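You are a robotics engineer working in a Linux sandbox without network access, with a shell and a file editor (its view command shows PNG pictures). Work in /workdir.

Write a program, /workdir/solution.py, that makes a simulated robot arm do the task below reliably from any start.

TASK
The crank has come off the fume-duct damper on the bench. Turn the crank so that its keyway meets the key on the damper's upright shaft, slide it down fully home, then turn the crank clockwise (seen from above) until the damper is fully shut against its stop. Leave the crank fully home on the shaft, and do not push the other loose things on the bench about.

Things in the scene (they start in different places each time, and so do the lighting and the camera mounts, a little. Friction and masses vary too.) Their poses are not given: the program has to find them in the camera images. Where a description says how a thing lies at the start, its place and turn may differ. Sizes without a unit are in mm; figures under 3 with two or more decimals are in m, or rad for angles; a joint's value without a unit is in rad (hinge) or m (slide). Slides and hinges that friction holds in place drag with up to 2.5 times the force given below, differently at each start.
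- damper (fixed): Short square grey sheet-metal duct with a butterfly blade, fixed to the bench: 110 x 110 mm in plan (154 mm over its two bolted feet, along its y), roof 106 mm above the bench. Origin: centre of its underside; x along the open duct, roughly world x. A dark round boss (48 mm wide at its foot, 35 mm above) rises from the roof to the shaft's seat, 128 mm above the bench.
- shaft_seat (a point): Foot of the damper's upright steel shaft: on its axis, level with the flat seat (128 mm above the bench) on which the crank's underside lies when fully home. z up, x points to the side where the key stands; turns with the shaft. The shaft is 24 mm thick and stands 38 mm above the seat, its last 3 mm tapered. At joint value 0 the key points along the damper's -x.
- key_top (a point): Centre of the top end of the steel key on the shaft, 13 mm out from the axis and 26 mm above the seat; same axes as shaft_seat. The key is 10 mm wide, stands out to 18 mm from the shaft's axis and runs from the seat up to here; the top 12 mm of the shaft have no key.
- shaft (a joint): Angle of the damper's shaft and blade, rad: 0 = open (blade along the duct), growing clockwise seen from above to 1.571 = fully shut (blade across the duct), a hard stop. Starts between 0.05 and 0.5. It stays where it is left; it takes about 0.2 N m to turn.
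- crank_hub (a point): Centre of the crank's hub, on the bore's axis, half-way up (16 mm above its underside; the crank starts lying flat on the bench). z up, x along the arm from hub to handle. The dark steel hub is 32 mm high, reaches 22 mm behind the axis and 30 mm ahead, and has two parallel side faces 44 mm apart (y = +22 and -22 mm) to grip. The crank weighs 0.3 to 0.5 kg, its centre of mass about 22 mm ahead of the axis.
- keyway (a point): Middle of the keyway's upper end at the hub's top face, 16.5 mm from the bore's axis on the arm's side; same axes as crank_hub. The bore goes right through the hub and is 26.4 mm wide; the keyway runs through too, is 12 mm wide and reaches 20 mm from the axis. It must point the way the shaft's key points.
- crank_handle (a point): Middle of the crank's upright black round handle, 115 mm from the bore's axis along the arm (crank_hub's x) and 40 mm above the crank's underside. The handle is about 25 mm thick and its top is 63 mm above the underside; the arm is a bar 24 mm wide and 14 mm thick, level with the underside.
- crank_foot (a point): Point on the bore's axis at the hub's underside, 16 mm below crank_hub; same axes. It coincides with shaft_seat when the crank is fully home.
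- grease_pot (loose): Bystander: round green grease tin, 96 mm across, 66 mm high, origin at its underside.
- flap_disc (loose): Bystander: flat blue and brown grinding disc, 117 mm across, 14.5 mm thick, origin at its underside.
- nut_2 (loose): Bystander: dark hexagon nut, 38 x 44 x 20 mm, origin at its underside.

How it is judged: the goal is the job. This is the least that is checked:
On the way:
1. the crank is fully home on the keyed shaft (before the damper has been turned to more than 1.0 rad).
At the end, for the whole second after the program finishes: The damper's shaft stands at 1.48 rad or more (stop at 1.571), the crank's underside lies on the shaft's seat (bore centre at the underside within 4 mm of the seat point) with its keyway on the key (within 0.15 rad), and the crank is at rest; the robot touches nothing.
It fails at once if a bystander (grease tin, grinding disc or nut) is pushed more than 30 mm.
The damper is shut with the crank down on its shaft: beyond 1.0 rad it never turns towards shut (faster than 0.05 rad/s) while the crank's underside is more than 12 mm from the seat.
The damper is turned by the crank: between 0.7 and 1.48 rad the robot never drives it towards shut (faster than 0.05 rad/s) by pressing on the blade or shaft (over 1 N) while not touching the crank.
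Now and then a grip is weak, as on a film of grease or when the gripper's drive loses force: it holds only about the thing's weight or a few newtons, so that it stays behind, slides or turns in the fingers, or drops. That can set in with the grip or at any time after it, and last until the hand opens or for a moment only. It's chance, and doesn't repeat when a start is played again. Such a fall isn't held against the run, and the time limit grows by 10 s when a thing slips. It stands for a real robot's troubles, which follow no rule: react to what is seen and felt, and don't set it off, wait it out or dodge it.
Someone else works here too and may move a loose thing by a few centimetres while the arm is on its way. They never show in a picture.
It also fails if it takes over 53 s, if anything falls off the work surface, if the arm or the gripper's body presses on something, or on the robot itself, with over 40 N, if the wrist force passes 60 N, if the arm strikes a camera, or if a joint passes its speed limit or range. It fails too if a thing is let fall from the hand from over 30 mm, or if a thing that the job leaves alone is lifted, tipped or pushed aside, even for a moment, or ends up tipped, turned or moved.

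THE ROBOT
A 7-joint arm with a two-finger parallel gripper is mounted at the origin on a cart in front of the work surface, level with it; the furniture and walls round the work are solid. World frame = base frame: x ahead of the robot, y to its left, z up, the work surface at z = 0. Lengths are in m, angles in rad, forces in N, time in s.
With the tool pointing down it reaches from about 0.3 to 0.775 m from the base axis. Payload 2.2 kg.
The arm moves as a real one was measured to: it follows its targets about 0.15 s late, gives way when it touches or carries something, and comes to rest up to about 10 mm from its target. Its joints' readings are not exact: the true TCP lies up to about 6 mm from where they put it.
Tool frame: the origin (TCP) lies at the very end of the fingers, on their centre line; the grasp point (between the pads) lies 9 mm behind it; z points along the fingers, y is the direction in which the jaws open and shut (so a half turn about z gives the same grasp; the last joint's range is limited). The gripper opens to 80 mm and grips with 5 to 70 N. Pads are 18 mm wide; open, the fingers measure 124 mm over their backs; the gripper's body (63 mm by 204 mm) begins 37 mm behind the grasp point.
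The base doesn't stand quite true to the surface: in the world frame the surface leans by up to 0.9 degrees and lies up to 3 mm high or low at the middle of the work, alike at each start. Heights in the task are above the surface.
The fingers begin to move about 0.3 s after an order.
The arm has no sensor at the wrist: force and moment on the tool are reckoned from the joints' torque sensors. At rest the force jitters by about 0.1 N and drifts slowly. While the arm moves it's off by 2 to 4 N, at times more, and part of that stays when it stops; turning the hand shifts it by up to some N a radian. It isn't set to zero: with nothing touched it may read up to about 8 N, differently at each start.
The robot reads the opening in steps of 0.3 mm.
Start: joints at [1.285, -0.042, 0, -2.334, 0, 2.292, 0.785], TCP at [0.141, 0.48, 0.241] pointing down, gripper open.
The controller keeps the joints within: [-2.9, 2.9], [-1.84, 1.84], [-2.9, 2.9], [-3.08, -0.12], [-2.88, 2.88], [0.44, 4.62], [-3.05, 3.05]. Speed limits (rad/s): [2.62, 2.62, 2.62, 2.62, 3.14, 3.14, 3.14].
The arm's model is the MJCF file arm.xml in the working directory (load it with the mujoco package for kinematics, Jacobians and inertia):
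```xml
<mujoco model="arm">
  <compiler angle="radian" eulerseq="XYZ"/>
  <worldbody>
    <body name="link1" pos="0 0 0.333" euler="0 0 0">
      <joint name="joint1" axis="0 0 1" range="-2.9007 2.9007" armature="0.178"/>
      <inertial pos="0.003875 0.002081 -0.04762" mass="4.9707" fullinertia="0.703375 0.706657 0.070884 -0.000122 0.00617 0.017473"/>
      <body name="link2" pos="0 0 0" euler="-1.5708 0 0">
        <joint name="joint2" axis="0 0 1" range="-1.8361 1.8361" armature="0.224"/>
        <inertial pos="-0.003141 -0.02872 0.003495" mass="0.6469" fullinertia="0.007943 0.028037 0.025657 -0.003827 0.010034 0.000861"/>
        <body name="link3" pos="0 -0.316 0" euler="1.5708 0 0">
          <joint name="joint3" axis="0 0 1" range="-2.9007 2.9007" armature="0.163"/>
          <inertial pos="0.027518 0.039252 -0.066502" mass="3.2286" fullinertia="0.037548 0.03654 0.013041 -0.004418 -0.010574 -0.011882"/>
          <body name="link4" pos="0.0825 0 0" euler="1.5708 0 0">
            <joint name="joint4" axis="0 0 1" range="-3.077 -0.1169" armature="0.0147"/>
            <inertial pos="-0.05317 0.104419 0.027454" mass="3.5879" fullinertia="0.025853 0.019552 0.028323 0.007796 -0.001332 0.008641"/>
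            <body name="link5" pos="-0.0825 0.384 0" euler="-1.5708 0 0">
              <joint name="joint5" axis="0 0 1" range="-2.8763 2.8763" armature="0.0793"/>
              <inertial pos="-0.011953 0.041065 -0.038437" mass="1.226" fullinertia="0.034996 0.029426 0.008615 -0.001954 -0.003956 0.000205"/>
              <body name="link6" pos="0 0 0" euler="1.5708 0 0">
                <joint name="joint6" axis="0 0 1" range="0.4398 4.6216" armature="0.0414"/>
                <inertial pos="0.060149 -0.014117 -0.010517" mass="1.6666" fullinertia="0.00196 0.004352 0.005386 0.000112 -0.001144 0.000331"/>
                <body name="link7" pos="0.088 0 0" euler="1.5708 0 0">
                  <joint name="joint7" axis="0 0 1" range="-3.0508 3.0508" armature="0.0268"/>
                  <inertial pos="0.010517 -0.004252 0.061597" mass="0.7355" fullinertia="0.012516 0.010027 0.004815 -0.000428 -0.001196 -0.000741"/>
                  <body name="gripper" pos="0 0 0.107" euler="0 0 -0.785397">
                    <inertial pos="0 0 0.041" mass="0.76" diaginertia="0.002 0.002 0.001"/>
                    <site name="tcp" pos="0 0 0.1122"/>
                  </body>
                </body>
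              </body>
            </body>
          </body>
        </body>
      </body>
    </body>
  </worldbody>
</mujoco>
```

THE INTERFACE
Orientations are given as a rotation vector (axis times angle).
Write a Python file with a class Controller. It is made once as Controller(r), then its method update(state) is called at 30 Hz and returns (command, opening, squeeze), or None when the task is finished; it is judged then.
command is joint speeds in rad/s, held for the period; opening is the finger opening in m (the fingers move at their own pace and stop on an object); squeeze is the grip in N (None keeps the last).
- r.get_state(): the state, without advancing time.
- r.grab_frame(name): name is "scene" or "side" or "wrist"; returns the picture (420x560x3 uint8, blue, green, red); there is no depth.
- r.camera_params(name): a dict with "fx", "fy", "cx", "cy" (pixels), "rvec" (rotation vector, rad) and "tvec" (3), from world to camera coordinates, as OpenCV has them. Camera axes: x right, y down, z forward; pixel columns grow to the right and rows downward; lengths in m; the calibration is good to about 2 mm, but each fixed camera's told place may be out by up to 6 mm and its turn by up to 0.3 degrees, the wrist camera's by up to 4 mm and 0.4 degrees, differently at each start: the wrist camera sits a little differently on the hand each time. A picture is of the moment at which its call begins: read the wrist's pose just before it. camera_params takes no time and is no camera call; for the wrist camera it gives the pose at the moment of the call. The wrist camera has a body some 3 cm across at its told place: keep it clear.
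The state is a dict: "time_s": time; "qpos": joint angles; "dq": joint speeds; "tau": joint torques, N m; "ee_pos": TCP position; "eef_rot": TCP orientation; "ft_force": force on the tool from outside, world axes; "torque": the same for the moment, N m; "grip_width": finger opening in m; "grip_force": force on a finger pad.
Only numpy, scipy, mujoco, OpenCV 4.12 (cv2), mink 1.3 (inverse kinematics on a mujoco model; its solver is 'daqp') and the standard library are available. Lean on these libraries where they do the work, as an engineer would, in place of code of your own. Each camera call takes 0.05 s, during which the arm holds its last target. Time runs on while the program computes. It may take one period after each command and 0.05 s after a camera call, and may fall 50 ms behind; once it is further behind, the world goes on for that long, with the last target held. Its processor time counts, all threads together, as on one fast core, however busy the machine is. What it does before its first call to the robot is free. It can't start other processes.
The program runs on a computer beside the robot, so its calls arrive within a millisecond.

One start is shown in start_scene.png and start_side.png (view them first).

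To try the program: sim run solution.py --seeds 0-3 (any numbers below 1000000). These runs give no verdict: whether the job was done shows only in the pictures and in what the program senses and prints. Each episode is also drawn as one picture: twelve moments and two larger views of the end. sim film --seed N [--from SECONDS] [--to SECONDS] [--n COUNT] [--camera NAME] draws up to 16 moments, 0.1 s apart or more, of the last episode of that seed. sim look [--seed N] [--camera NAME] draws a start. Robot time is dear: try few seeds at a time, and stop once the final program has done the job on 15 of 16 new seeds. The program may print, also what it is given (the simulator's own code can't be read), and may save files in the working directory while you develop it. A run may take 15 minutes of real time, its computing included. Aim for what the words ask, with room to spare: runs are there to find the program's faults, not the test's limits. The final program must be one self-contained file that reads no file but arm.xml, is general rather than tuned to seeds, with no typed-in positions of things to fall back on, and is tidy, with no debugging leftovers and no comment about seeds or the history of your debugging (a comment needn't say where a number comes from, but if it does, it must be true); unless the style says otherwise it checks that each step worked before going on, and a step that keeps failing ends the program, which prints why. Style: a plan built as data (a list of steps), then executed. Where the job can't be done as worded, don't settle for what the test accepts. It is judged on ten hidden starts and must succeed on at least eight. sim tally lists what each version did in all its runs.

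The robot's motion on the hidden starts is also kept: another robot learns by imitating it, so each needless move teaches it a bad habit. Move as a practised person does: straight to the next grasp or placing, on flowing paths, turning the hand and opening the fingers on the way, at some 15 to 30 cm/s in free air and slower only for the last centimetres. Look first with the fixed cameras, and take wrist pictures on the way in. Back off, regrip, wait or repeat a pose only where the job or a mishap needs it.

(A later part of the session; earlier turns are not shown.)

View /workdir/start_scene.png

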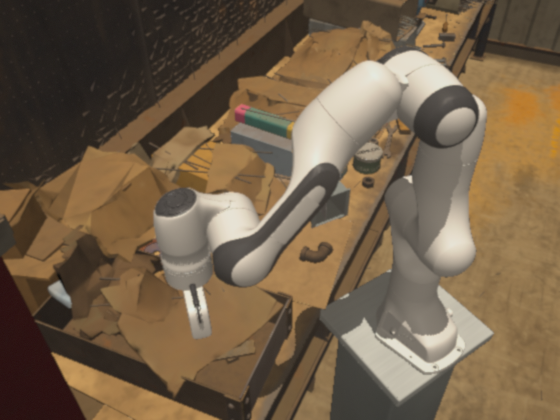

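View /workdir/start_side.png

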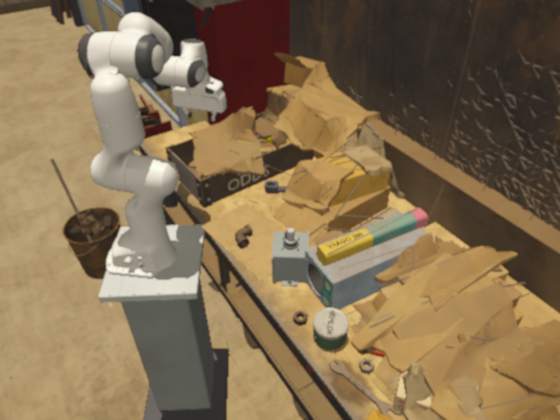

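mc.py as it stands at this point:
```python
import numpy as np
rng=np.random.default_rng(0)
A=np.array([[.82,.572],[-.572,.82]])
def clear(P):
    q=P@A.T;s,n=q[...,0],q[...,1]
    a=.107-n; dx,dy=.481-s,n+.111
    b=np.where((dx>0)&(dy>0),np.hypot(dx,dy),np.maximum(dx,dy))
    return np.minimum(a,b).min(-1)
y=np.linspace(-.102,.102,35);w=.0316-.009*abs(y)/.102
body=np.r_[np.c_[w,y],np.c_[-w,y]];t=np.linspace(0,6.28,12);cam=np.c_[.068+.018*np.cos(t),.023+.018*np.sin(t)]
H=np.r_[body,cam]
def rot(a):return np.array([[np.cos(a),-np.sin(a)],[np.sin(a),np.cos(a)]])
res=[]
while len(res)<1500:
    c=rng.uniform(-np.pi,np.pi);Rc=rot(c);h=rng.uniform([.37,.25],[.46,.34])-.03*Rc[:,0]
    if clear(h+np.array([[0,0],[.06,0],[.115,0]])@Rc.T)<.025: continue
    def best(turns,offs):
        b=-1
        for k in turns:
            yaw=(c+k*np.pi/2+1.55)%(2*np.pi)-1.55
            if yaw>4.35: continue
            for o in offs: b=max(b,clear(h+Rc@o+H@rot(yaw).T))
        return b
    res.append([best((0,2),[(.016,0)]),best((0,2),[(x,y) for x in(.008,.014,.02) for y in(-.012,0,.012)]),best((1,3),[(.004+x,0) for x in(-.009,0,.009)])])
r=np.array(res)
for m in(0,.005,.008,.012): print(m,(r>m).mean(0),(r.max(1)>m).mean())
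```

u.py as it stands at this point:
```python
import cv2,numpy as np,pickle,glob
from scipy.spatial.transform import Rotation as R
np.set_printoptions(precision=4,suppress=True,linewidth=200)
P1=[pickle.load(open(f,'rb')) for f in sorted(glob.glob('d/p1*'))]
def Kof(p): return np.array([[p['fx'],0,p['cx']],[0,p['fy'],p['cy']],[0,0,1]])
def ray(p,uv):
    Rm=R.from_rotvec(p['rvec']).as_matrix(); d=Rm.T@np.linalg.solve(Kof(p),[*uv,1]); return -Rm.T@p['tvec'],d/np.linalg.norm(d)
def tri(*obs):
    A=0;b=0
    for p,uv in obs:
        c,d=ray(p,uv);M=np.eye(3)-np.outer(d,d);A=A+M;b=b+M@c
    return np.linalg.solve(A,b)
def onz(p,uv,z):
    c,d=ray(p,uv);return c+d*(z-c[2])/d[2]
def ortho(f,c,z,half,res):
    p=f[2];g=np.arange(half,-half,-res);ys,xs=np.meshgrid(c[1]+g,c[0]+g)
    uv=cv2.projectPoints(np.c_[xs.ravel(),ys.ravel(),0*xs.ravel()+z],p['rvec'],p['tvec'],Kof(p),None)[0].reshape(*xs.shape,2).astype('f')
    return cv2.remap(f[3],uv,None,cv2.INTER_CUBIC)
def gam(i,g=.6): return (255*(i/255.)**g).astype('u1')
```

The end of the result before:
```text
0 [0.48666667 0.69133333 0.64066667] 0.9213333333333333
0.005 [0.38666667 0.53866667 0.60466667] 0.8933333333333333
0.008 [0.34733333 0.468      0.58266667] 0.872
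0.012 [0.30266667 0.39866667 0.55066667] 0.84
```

```bash
cd /workdir; cat >> mc.py <<'E'
res=[];bad=[]
while len(res)<1000:
    c=rng.uniform(-np.pi,np.pi);Rc=rot(c);h=rng.uniform([.37,.25],[.46,.34])-.03*Rc[:,0]
    ck=np.array([[0,0],[.06,0],[.115,0]])
    if clear(h+ck@Rc.T)<.025: continue
    def best(H,mis,lim=True):
        b=-1
        for k in range(4):
          offs=[(x,y) for x in(.008,.014,.02) for y in(-.011,0,.011)] if k%2==0 else [(.004+x,0) for x in(-.008,0,.008)]
          for m in mis:
            if m and clear(h+ck@rot(c+m).T)<.02: continue
            yaw=(c+m+k*np.pi/2+1.55)%(2*np.pi)-1.55
            if yaw>4.35 and lim: continue
            for o in offs: b=max(b,clear(h+Rc@o+H@rot(yaw).T))
        return b
    res.append([best(H,[0]),best(H,[0],False),best(body,[0]),best(H,[-.2,0,.2]),best(H,[-.35,0,.35])])
    if res[-1][0]<.003: bad.append([*(A@h),c,*res[-1]])
r=np.array(res)
for m in(0,.005,.008,.012): print(m,(r>m).mean(0))
np.set_printoptions(precision=3,suppress=True);print(np.array(sorted(bad,key=lambda b:b[2]))[::3])
E
python mc.py
```

```text
0 [0.48666667 0.69133333 0.64066667] 0.9213333333333333
0.005 [0.38666667 0.53866667 0.60466667] 0.8933333333333333
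0.008 [0.34733333 0.468      0.58266667] 0.872
0.012 [0.30266667 0.39866667 0.55066667] 0.84
0 [0.92  0.926 0.926 0.974 0.994]
0.005 [0.902 0.907 0.907 0.963 0.987]
0.008 [0.889 0.891 0.891 0.952 0.982]
0.012 [0.842 0.85  0.85  0.937 0.974]
[[ 0.533 -0.042 -3.1    0.002  0.002  0.002  0.018  0.031]
 [ 0.56  -0.053 -2.962  0.     0.     0.     0.018  0.032]
 [ 0.54   0.067 -2.174 -0.013 -0.013 -0.013  0.006  0.013]
 [ 0.548  0.047 -1.986 -0.007 -0.007 -0.007  0.01   0.024]
 [ 0.561  0.052 -1.956 -0.013 -0.013 -0.013  0.003  0.016]
 [ 0.498  0.049 -1.878 -0.015 -0.015 -0.015  0.     0.013]
 [ 0.568  0.048 -1.797 -0.01  -0.01  -0.01  -0.005  0.013]
 [ 0.522  0.06  -1.783 -0.021 -0.021 -0.021 -0.017  0.002]
 [ 0.537  0.064 -1.763 -0.024 -0.024 -0.024 -0.022  0.   ]
 [ 0.518  0.072 -1.743 -0.031 -0.031 -0.031 -0.018 -0.006]
 [ 0.521  0.041 -1.717  0.002  0.002  0.002  0.016  0.027]
 [ 0.503  0.058 -1.669 -0.013 -0.012 -0.012  0.002  0.015]
 [ 0.577  0.046 -1.625 -0.002  0.003  0.003  0.018  0.031]
 [ 0.537  0.046 -1.578 -0.003  0.007  0.007  0.022  0.035]
 [ 0.513  0.063 -1.563 -0.02  -0.009 -0.009  0.007  0.02 ]
 [ 0.534  0.067 -1.436 -0.004 -0.004 -0.004  0.014  0.028]
 [ 0.497  0.075 -0.482 -0.012 -0.012 -0.012  0.005  0.02 ]
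 [ 0.502  0.058 -0.37  -0.004 -0.004 -0.004  0.012  0.026]
 [ 0.495  0.063 -0.292 -0.015 -0.015 -0.015  0.     0.013]
 [ 0.518  0.047 -0.174 -0.006 -0.006 -0.006  0.007  0.018]
 [ 0.516  0.052 -0.083 -0.017 -0.017 -0.017 -0.005  0.007]
 [ 0.457  0.037 -0.047 -0.004 -0.003 -0.003  0.012  0.025]
 [ 0.479  0.067  0.07  -0.026 -0.026 -0.026 -0.009  0.004]
 [ 0.467  0.053  0.106 -0.01  -0.01  -0.01   0.007  0.021]
 [ 0.502 -0.064  1.288 -0.    -0.    -0.     0.008  0.015]
 [ 0.481 -0.065  1.515  0.001  0.001  0.001  0.009  0.015]
 [ 0.498 -0.072  1.583 -0.011 -0.011 -0.011  0.002  0.015]
 [ 0.537 -0.057  3.    -0.005 -0.005 -0.005  0.009  0.02 ]
 [ 0.54  -0.065  3.086 -0.014 -0.014 -0.014 -0.003  0.006]]
```

```bash
cd /workdir; python -c "
import mujoco;print(mujoco.__version__, mujoco.mj_multiRay.__doc__)"; mkdir -p src; cat > src/a_head.py <<'E'
"""Fit the crank on the damper's keyed shaft and turn the damper shut.

The crank and the damper are found by matching their shapes to the camera
pictures. The job itself is the list of steps in `build_plan`, which
`Controller` carries out, checking each step before it goes on.
Lengths are in m and angles in rad, apart from the shapes, which are in mm.
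"""
from collections import deque
from dataclasses import dataclass
from itertools import product
from typing import Callable

import cv2
import mink
import mujoco
import numpy as np
from scipy.spatial.transform import Rotation

cv2.setNumThreads(1)

DT = 1 / 30
MM = 1e-3


# ---------------------------------------------------------------- geometry

def frame(position=(0, 0, 0), yaw=0.0, tilt=(0, 0, 0)):
    """Pose matrix: turned by `yaw` about z, then by the rotation vector `tilt` in its own axes."""
    pose = np.eye(4)
    pose[:3, :3] = (Rotation.from_rotvec([0, 0, yaw]) * Rotation.from_rotvec(tilt)).as_matrix()
    pose[:3, 3] = position
    return pose


def apply(pose, points):
    return np.asarray(points) @ pose[:3, :3].T + pose[:3, 3]


def yaw_of(pose):
    return np.arctan2(pose[1, 0], pose[0, 0])


def wrap(angle, centre=0.0):
    """The same direction, within half a turn of `centre`."""
    return (angle - centre + np.pi) % (2 * np.pi) - np.pi + centre


def unit(vectors):
    return vectors / (np.linalg.norm(vectors, axis=-1, keepdims=True) + 1e-12)


inv = np.linalg.inv


E
cat > src/b_shapes.py <<'E'
# ------------------------------------------------------------------ shapes

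def path(*corners, step=2.5):
    """Edge samples (point and tangent) along straight lines from corner to corner."""
    samples = []
    for a, b in zip(np.array(corners[:-1], float), np.array(corners[1:], float)):
        count = max(1, round(np.linalg.norm(b - a) / step))
        samples += [[*(a + (b - a) * (i + 0.5) / count) * MM, *unit(b - a)] for i in range(count)]
    return np.array(samples)


def arc(x, y, z, radius, start=0, end=360, step=2.5):
    """Edge samples along a level arc, from `start` to `end` degrees."""
    count = max(6, round(np.radians(end - start) * radius / step))
    angles = np.radians(start + (end - start) * (np.arange(count) + 0.5) / count)
    return np.array([[(x + radius * np.cos(a)) * MM, (y + radius * np.sin(a)) * MM, z * MM,
                      -np.sin(a), np.cos(a), 0] for a in angles])


class Shape:
    """A rigid thing as a camera sees it: solids that hide what lies behind, and edges to match.

    boxes are (x0, x1, y0, y1, z0, z1); posts are upright cylinders (x, y, radius, z0, z1).
    """

    def __init__(self, boxes=(), posts=(), edges=()):
        spec = mujoco.MjSpec()
        for box in np.reshape(boxes, (-1, 3, 2)) * MM:
            spec.worldbody.add_geom(type=mujoco.mjtGeom.mjGEOM_BOX, pos=box.mean(1),
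                                    size=np.ptp(box, axis=1) / 2)
        for x, y, radius, z0, z1 in np.reshape(posts, (-1, 5)) * MM:
            spec.worldbody.add_geom(type=mujoco.mjtGeom.mjGEOM_CYLINDER, pos=[x, y, (z0 + z1) / 2],
                                    size=[radius, (z1 - z0) / 2, 0])
        self.model = spec.compile()
        self.data = mujoco.MjData(self.model)
        mujoco.mj_forward(self.model, self.data)
        self.posts = posts
        self.edges = np.vstack(edges)

    def ranges(self, eye, points):
        """How far each ray from `eye` through a point runs before it meets a solid."""
        count = len(points)
        found = np.zeros(count)
        mujoco.mj_multiRay(self.model, self.data, np.array(eye), unit(points - eye).ravel(), None, 1, -1,
                           np.zeros(count, np.int32), found, None, count, 10.0)
        return np.where(found < 0, np.inf, found)

    def hides(self, eye, points):
        return self.ranges(eye, points) < np.linalg.norm(points - eye, axis=1) - 1.5 * MM

    def seen_from(self, eye):
        """Visible edge points, the way across each edge, and +1 or -1 where that way leaves or enters the outline."""
        edges = [self.edges]
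        for x, y, radius, z0, z1 in self.posts:
            dx, dy = eye[0] / MM - x, eye[1] / MM - y
            if np.hypot(dx, dy) > 1.5 * radius and z1 - z0 > 10:
                for side in (-1, 1):
                    a = np.arctan2(dy, dx) + side * np.arccos(radius / np.hypot(dx, dy))
                    foot = x + radius * np.cos(a), y + radius * np.sin(a)
                    edges.append(path((*foot, z0), (*foot, z1)))
        edges = np.vstack(edges)
        edges = edges[~self.hides(eye, edges[:, :3])]
        points, across = edges[:, :3], np.cross(edges[:, 3:], unit(edges[:, :3] - eye))
        distinct = np.linalg.norm(across, axis=1) > 0.2
        points, across = points[distinct], unit(across[distinct])
        ahead, behind = (np.isinf(self.ranges(eye, points + side * MM * across)) for side in (1, -1))
        return points, across, ahead.astype(int) - behind


# Origin at crank_foot.
CRANK = Shape(
    boxes=[(0, 30, -22, 22, 0, 32), (30, 115, -12, 12, 0, 14)],
    posts=[(0, 0, 22, 0, 32), (115, 0, 15, 0, 14), (115, 0, 12, 14, 57)],
    edges=[arc(0, 0, 32, 22, 90, 270), arc(0, 0, 0, 22, 90, 270), arc(0, 0, 32, 13.2, 30, 330, step=2),
           path((0, 22, 32), (30, 22, 32), (30, -22, 32), (0, -22, 32), step=2),
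           path((12, 6, 32), (20, 6, 32), (20, -6, 32), (12, -6, 32), step=2),
           arc(115, 0, 14, 15, -125, 125, step=4), arc(115, 0, 0, 15, -125, 125, step=4),
           path((30, -12, 14), (30, 12, 14))]
    + [path((0, 22 * s, 0), (30, 22 * s, 0), (30, 12 * s, 0), (105, 12 * s, 0), step=3) for s in (-1, 1)]
    + [path((30, 12 * s, 14), (105, 12 * s, 14), step=3) for s in (-1, 1)]
    + [path((30, 22 * s, 0), (30, 22 * s, 32)) for s in (-1, 1)])


def damper(L=53, W=55, F=63, H=6, B=22.7, Z=106):
  return Shape(
    boxes=[(-L, L, -W, W, 0, Z), (-L, -L+5, -F, F, 0, Z), (L-5, L, -F, F, 0, Z), (-24, 24, -77, 77, 0, 4)],
    posts=[(0, 0, 24, Z, Z+H), (0, 0, 17.5, Z+H, 128), (0, 0, 12, 128, 163)],
    edges=[arc(0, 0, Z+H, 24), arc(0, 0, 128, 17.5, step=2), arc(0, 0, 128, 12), arc(0, 0, 166, 10),
           arc(0, 0, 163, 12)]
    + [path((L * s, -F, Z), (L * s, F, Z), step=3) for s in (-1, 1)]
    + [path((-L+5, W * s, z), (L-5, W * s, z), step=step) for s in (-1, 1) for z, step in ((Z, 3), (0, 8))]
    + [path((L * s, F * t, 0), (L * s, F * t, Z), step=6) for s in (-1, 1) for t in (-1, 1)]
    + [path((-24, W * s, 4), (-24, 77 * s, 4), (24, 77 * s, 4), (24, W * s, 4), step=6) for s in (-1, 1)]
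    + [arc(B * s, B * t, Z+3, 3.1) for s in (-1, 1) for t in (-1, 1)])
DAMPER=damper()
E
cat > src/c_vision.py <<'E'
# ------------------------------------------------------------------ vision

GUESSES = np.random.default_rng(0).standard_normal((1500, 6))


def warmth(bgr):
    """About 0.4 on the orange bench and its paper, lit or in shadow, and about 0 on steel."""
    return (bgr[..., 2] - bgr[..., 0]) / (bgr[..., 2] + bgr[..., 0] + 4)


def greyness(bgr):
    return np.clip((0.29 - warmth(bgr)) / 0.16, 0, 1)


def sample(image, pixels, **border):
    return cv2.remap(image, pixels.astype(np.float32), None, cv2.INTER_LINEAR, **border)


class View:
    """One picture, its camera, and the known things (shape, pose) that may stand in the way."""

    def __init__(self, picture, params, in_the_way=()):
        self.image = cv2.GaussianBlur(picture.astype(np.float32), (0, 0), 0.7)
        self.focal = np.array([params["fx"], params["fy"]])
        self.centre = np.array([params["cx"], params["cy"]])
        self.from_world = frame(params["tvec"], tilt=params["rvec"])
        self.in_the_way = list(in_the_way)

    @property
    def eye(self):
        return inv(self.from_world)[:3, 3]

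    def project(self, points, pose=np.eye(4)):
        local = apply(self.from_world @ pose, points)
        return local[..., :2] / np.maximum(local[..., 2:], 0.01) * self.focal + self.centre

    def edges(self, shape, pose):
        """The shape's edge points that show in this picture, as `Shape.seen_from` gives them."""
        points, across, outline = shape.seen_from(apply(inv(pose), self.eye))
        pixels = self.project(points, pose)
        shown = np.all((pixels > 4) & (pixels < np.array(self.image.shape[1::-1]) - 5), axis=1)
        for other, other_pose in self.in_the_way:
            eye = apply(inv(other_pose), self.eye)
            for side in (-1, 1):
                beside = points + side * 1.5 * MM * across
                shown &= ~other.hides(eye, apply(inv(other_pose) @ pose, beside))
        return points[shown], across[shown], outline[shown]

    def profiles(self, points, across, pose, reach):
        """Colours along a line across each edge, `reach` pixels either way, and that line's direction."""
        pixels = self.project(points, pose)
        normal = unit(self.project(points + 0.1 * MM * across, pose) - pixels)
        lines = pixels[:, None] + np.arange(-reach, reach + 1)[:, None] * normal[:, None]
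        along = (normal[:, ::-1] * [1, -1])[:, None]
        colours = sum(sample(self.image, lines + k * along, borderMode=cv2.BORDER_REPLICATE) for k in (-2, 0, 2))
        return colours / 3, normal


def edge_peaks(colours, outline):
    """Along each profile: how much every pixel looks like an edge of a steel thing, and that edge's exact offset."""
    slope = np.linalg.norm(colours[:, 2:] - colours[:, :-2], axis=2)
    before, here, after = slope[:, 1:-3], slope[:, 2:-2], slope[:, 3:-1]
    contrast = (here / (colours[:, 3:-3].mean(2) + 60)) ** 2
    grey = greyness(colours)
    near, far = grey[:, :-6], grey[:, 6:]
    to_bench = np.clip((near - far) * outline[:, None], 0, 1)
    score = (contrast / (contrast + 0.006) * np.maximum(np.maximum(near, far), 0.1)
             * np.where(outline[:, None] != 0, 0.6 + 0.7 * to_bench, 1 - 0.6 * abs(near - far)))
    score *= (here >= before) & (here > after)
    fraction = 0.5 * (before - after) / np.minimum(before - 2 * here + after, -1e-6)
    return score, np.arange(here.shape[1]) - here.shape[1] // 2 + np.clip(fraction, -0.5, 0.5)


@dataclass
class Fit:
    pose: np.ndarray
    support: float = 0.0    # share of the visible edge points that lie on an edge in the picture
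    count: int = 0          # number of visible edge points


def fit_shape(view, shape, guess, spread):
    """Move the shape from `guess` until its edges lie on the picture's.

    `spread` is the guess's uncertainty: shift along and turn about the shape's own x, y and z.
    """
    spread = np.asarray(spread, float)
    fit, moved = Fit(guess), np.zeros(6)
    for wide in (True, False, False):
        points, across, outline = view.edges(shape, fit.pose)
        if len(points) < 25:
            return Fit(guess)
        pixels = view.project(points, fit.pose)
        nudged = np.stack([view.project(points, fit.pose @ frame(d[:3], tilt=d[3:])) - pixels
                           for d in np.diag(spread) * 1e-3], axis=2) * 1e3
        reach = int(np.clip(2.5 * np.median(np.linalg.norm(nudged, axis=(1, 2))), 8, 60)) if wide else 8
        colours, normal = view.profiles(points, across, fit.pose, reach + 3)
        slopes = np.einsum("ni,nij->nj", normal, nudged)
        score, offset = edge_peaks(colours, outline)
        rows = np.arange(len(points))

        def settle(step, widths):
            for width in widths:
                miss = offset - (slopes @ step)[:, None]
                pull = score * np.exp(-0.5 * np.minimum((miss / width) ** 2, 40))
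                best = pull.argmax(1)
                weighted = slopes.T * pull[rows, best] / (5 * width ** 2)
                step = np.linalg.solve(weighted @ slopes + np.eye(6), weighted @ offset[rows, best] - moved)
            return pull[rows, best].sum() - np.sum((moved + step) ** 2), step, pull[rows, best]

        if wide:
            slack = reach / 10 + 1
            near_edge = cv2.GaussianBlur(cv2.dilate(score.astype(np.float32), np.ones((1, int(slack) | 1))),
                                         (0, 1), slack / 2)
            columns = np.clip(np.rint(GUESSES @ slopes.T).astype(int) + reach, 0, 2 * reach)
            starts = GUESSES[np.argsort(-near_edge[rows, columns].sum(1))[:3]]
            tries = [settle(start, np.geomspace(slack, 1.5, 4)) for start in (np.zeros(6), *starts)]
            _, step, pull = max(tries, key=lambda result: result[0])
        else:
            _, step, pull = settle(np.zeros(6), (2.0, 1.4, 1.0))
        moved = moved + step
        fit = Fit(fit.pose @ frame(step[:3] * spread[:3], tilt=step[3:] * spread[3:]),
                  float(np.mean(pull > 0.2)), len(points))
    return fit


def search_shape(view, shape, area, yaws, height=0.0, cell=0.004):
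    """Best level pose in `area` (x0, x1, y0, y1): steel grey inside the shape's outline, bench outside.

    Returns the pose and the match, which is 1 for a whole, clean outline.
    """
    grey = greyness(view.image)
    for other, pose in view.in_the_way:
        hull = cv2.convexHull(np.clip(view.project(other.edges[:, :3], pose), -2000, 2000).astype(np.int32))
        cv2.fillConvexPoly(grey, hull, 0.5)
    pad = int(0.15 / cell)
    xs, ys = (np.arange(-pad, int((high - low) / cell) + pad) * cell + low for low, high in (area[:2], area[2:]))
    nx, ny = len(xs) - 2 * pad, len(ys) - 2 * pad
    grid = np.stack(np.meshgrid(xs, ys, [height], indexing="ij"), -1)[:, :, 0]
    middle = np.array([np.mean(area[:2]), np.mean(area[2:]), height])
    levels, best = {}, (-np.inf, None)
    for yaw in yaws:
        turn = frame(yaw=yaw)
        points, across, outline = shape.seen_from(apply(inv(turn), view.eye - middle))
        chosen = np.flatnonzero(outline)[::3]
        total = np.zeros((nx, ny), np.float32)
        for side in (-1, 1):
            probes = apply(turn, points[chosen] + side * 1.2 * cell * (across * outline[:, None])[chosen])
            for i, j, k in np.rint(probes / [cell, cell, 2 * cell]).astype(int):
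                if k not in levels:
                    levels[k] = sample(grey, view.project(grid + [0, 0, 2 * cell * k]), borderValue=0.5)
                total -= side * levels[k][pad + i:pad + i + nx, pad + j:pad + j + ny]
        i, j = np.unravel_index(total.argmax(), total.shape)
        if total[i, j] / len(chosen) > best[0]:
            best = total[i, j] / len(chosen), frame(grid[pad + i, pad + j], yaw)
    return best[1], best[0]


E
cat > v.py <<'E'
from u import *
import time
exec(''.join(open(f).read() for f in sorted(glob.glob('src/[abc]*.py'))))
def draw(view,items,s=2,crop=None):
    im=cv2.resize(gam(np.clip(view.image,0,255)),None,fx=s,fy=s,interpolation=2)
    for sh,po in items:
        p,a,o=view.edges(sh,po)
        for uv,oo in zip(view.project(p,po),o): cv2.circle(im,tuple(np.int32(((uv+.5)*s-.5)*8)),8,(0,0,255) if oo else (0,255,0),-1,cv2.LINE_AA,3)
    if crop:
        c=np.clip(view.project(p,po).mean(0)*s if len(p) else [0,0],crop/2,[560*s-crop/2,420*s-crop/2]).astype(int); im=im[c[1]-crop//2:c[1]+crop//2,c[0]-crop//2:c[0]+crop//2]
    return im
def sheet(ims,n,f='m.png'):
    ims=list(ims)+[ims[0]*0]*(-len(ims)%n); cv2.imwrite(f,np.vstack([np.hstack(ims[i:i+n]) for i in range(0,len(ims),n)]))
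def ps(p): return np.r_[p[:3,3],yaw_of(p),p[2,:2]]
E
cat > t1.py <<'E'
from v import *
o=[]
for k in range(3):
  fr=P1[k][1]
  for i in (0,4,6,8,9,10):
    v=View(fr[i][3],fr[i][2]); t=time.time()
    p,m=search_shape(v,CRANK,(.3,.55,.15,.42),np.arange(0,6.28,.2)); t1=time.time()
    f=fit_shape(v,CRANK,p,[.004,.004,.004,.01,.01,.08]); print(k,i,ps(p),m,ps(f.pose),f.support,f.count,'%.3f %.3f'%(t1-t,time.time()-t1))
    o.append(draw(v,[(CRANK,f.pose)],2,500))
sheet(o[1:6]+o[7:12]+o[13:],4)
o=[]
for k in range(3):
  fr=P1[k][1]
  v=View(fr[0][3],fr[0][2]); t=time.time()
  p,m=search_shape(v,DAMPER,(.3,.62,-.25,.25),np.arange(-.4,.41,.1),cell=.005); print(k,ps(p),m,time.time()-t)
  for i in (0,7,13,15,17,18,19,20,21):
    v=View(fr[i][3],fr[i][2]); t1=time.time()
    f=fit_shape(v,DAMPER,p,[.006,.006,.004,.005,.005,.04]); print(k,i,ps(f.pose),f.support,f.count,'%.3f'%(time.time()-t1))
    if i in(0,15,19,21):o.append(draw(v,[(DAMPER,f.pose)],2 if i else 6,640))
    if i==0:p=f.pose
sheet(o,4,'o.png')
E
OMP_NUM_THREADS=1 python t1.py
```

```text
3.10.0 mj_multiRay(m: mujoco._structs.MjModel, d: mujoco._structs.MjData, pnt: typing.Annotated[numpy.typing.NDArray[numpy.float64], "[3, 1]"], vec: typing.Annotated[numpy.typing.NDArray[numpy.float64], "[m, 1]"], geomgroup: typing.Annotated[numpy.typing.NDArray[numpy.uint8], "[6, 1]"] | None, flg_static: bool, bodyexclude: typing.SupportsInt | typing.SupportsIndex, geomid: typing.Annotated[numpy.typing.NDArray[numpy.int32], "[m, 1]", "flags.writeable"], dist: typing.Annotated[numpy.typing.NDArray[numpy.float64], "[m, 1]", "flags.writeable"], normal: typing.Annotated[numpy.typing.NDArray[numpy.float64], "[m, 1]", "flags.writeable"] | None, nray: typing.SupportsInt | typing.SupportsIndex, cutoff: typing.SupportsFloat | typing.SupportsIndex) -> None

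Intersect multiple rays emanating from a single point, compute normals if given. Similar semantics to mj_ray, but vec, normal and dist are arrays. Geoms further than cutoff are ignored.

0 0 [0.424 0.258 0.    2.6   0.    0.   ] 0.41933018 [ 0.4237  0.2558 -0.0034  2.5756 -0.0012  0.0005] 0.6633986928104575 306 0.069 0.015
0 4 [0.432 0.254 0.    2.6   0.    0.   ] 0.67984706 [ 0.4317  0.2524 -0.0007  2.5933 -0.0078  0.0063] 0.6706948640483383 331 0.067 0.018
0 6 [0.432 0.25  0.    2.6   0.    0.   ] 0.8067527 [ 0.43    0.249  -0.0041  2.5908 -0.0057  0.0069] 0.7921686746987951 332 0.065 0.014
0 8 [0.432 0.254 0.    2.6   0.    0.   ] 0.77362365 [ 0.4287  0.2514 -0.0034  2.5931 -0.005   0.0081] 0.7371601208459214 331 0.066 0.016
0 9 [0.428 0.254 0.    2.6   0.    0.   ] 0.8707809 [ 0.4282  0.2511 -0.004   2.5935 -0.0057  0.0086] 0.7908496732026143 306 0.065 0.014
0 10 [0.428 0.25  0.    2.6   0.    0.   ] 0.9862209 [ 0.426   0.2513 -0.004   2.5912 -0.006   0.0011] 0.9094488188976378 254 0.063 0.014
1 0 [0.388 0.25  0.    1.2   0.    0.   ] 0.4946981 [ 0.3891  0.2499 -0.0016  1.1352 -0.0035  0.0003] 0.8040540540540541 296 0.065 0.013
1 4 [0.392 0.254 0.    1.2   0.    0.   ] 0.62224495 [ 0.3885  0.2563 -0.0016  1.1449 -0.0028 -0.0033] 0.7921686746987951 332 0.062 0.015
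1 6 [0.388 0.25  0.    1.2   0.    0.   ] 0.73151845 [ 0.3872  0.2542 -0.0026  1.1396 -0.0016 -0.0026] 0.8619246861924686 239 0.066 0.011
1 8 [0.388 0.254 0.    1.2   0.    0.   ] 0.81220627 [ 0.3859  0.2563 -0.003   1.1416 -0.005  -0.0041] 0.8836206896551724 232 0.066 0.015
1 9 [0.388 0.254 0.    1.2   0.    0.   ] 0.71078414 [ 0.3862  0.2566 -0.0019  1.1401 -0.0048  0.0038] 0.9178571428571428 280 0.064 0.015
1 10 [0.388 0.254 0.    1.2   0.    0.   ] 0.7842102 [ 0.3844  0.2557 -0.0047  1.1384 -0.006  -0.0028] 0.9049180327868852 305 0.064 0.016
2 0 [0.4   0.242 0.    1.2   0.    0.   ] 0.5055444 [ 0.3999  0.2405 -0.0025  1.18   -0.0005  0.0016] 0.7946127946127947 297 0.064 0.014
2 4 [0.408 0.226 0.    1.2   0.    0.   ] 0.7218044 [ 0.4035  0.2253 -0.0013  1.1245 -0.0071 -0.0083] 0.9244712990936556 331 0.065 0.019
2 6 [0.404 0.222 0.    1.2   0.    0.   ] 0.8955753 [ 0.4013  0.2242 -0.0026  1.1279 -0.0058 -0.0078] 0.9699248120300752 266 0.065 0.014
2 8 [0.42  0.218 0.    1.2   0.    0.   ] 0.8389602 [ 0.4163  0.218  -0.0022  1.1328 -0.0105 -0.0149] 0.9477351916376306 287 0.067 0.016
2 9 [0.42  0.218 0.    1.2   0.    0.   ] 0.8784528 [ 0.4158  0.2173 -0.0028  1.1294 -0.0083 -0.0091] 0.9348659003831418 261 0.067 0.014
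2 10 [0.416 0.214 0.    1.2   0.    0.   ] 0.81089693 [ 0.4133  0.2162 -0.0048  1.1222 -0.005  -0.0072] 0.8305084745762712 295 0.063 0.014
0 [ 0.435 -0.115  0.    -0.3   -0.     0.   ] 0.6567181 0.028100252151489258
0 0 [ 0.4362 -0.1198 -0.0003 -0.27   -0.0003  0.0005] 0.8163265306122449 441 0.016
0 7 [ 0.4297 -0.1229 -0.001  -0.2921  0.0007 -0.0006] 0.8703703703703703 432 0.016
0 13 [ 0.4402 -0.1284 -0.0001 -0.2856  0.0026 -0.0001] 0.7407407407407407 54 0.008
0 15 [ 0.4389 -0.1264  0.0031 -0.2767  0.     -0.0007] 0.6153846153846154 182 0.014
0 17 [ 0.4417 -0.126   0.0039 -0.2725  0.002   0.0009] 0.6616915422885572 201 0.015
0 18 [ 0.441  -0.1256  0.0057 -0.285  -0.0001  0.0002] 0.6126126126126126 222 0.014
0 19 [ 0.4421 -0.1284  0.0041 -0.2725 -0.0042 -0.0004] 0.637065637065637 259 0.016
0 20 [ 0.4431 -0.1287  0.0059 -0.2601  0.0027 -0.0041] 0.40941176470588236 425 0.022
0 21 [ 0.4433 -0.1284  0.0061 -0.2666  0.0018 -0.0047] 0.40380047505938244 421 0.020
1 [ 0.44  -0.025  0.     0.3    0.     0.   ] 0.8102169 0.027304887771606445
1 0 [ 0.4402 -0.0277  0.0007  0.2693  0.0008  0.0003] 0.8519362186788155 439 0.020
1 7 [ 0.4386 -0.0172 -0.0022  0.266   0.0018 -0.0017] 0.8240740740740741 432 0.014
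1 13 [ 0.4395 -0.0222  0.0025  0.3019 -0.0025 -0.0064] 0.6990881458966566 329 0.018
1 15 [ 0.4362 -0.0221  0.0032  0.2714 -0.0042 -0.0015] 0.6751592356687898 314 0.017
1 17 [ 0.4366 -0.0229  0.0025  0.2766 -0.0091 -0.0093] 0.6327543424317618 403 0.021
1 18 [ 0.4356 -0.0231  0.0016  0.2962 -0.0033 -0.0079] 0.6265664160401002 399 0.020
1 19 [ 0.4339 -0.0263  0.0043  0.2962 -0.0024 -0.0011] 0.6113744075829384 422 0.021
1 20 [ 0.4376 -0.0298  0.0039  0.3012  0.001  -0.0063] 0.5934343434343434 396 0.021
1 21 [ 0.4363 -0.0297  0.0052  0.2885 -0.003  -0.0033] 0.6136363636363636 396 0.020
2 [ 0.435 -0.1    0.    -0.3   -0.     0.   ] 0.61290914 0.02717137336730957
2 0 [ 0.4338 -0.1085 -0.0017 -0.2432  0.0007  0.0011] 0.8163265306122449 441 0.017
2 7 [ 0.4263 -0.1086 -0.0035 -0.2357  0.0024  0.0002] 0.8723897911832946 431 0.016
2 13 [ 0.4322 -0.1096 -0.0018 -0.2483  0.0009  0.0012] 0.2 75 0.008
2 15 [ 0.4309 -0.1089  0.0008 -0.2412  0.0001  0.0008] 0.376271186440678 295 0.016
2 17 [ 0.4302 -0.1219  0.0018 -0.225   0.0009  0.0017] 0.6077586206896551 232 0.017
2 18 [ 0.4317 -0.1215  0.0046 -0.2332 -0.0004  0.0033] 0.6693227091633466 251 0.017
2 19 [ 0.4336 -0.125   0.0031 -0.2143  0.001   0.0018] 0.7355072463768116 276 0.016
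2 20 [ 0.4349 -0.1243  0.0044 -0.2236  0.0017 -0.0049] 0.6229508196721312 427 0.021
2 21 [ 0.4348 -0.124   0.0045 -0.2289  0.0007 -0.0061] 0.6483253588516746 418 0.020
```

View /workdir/m.png

View /workdir/o.png

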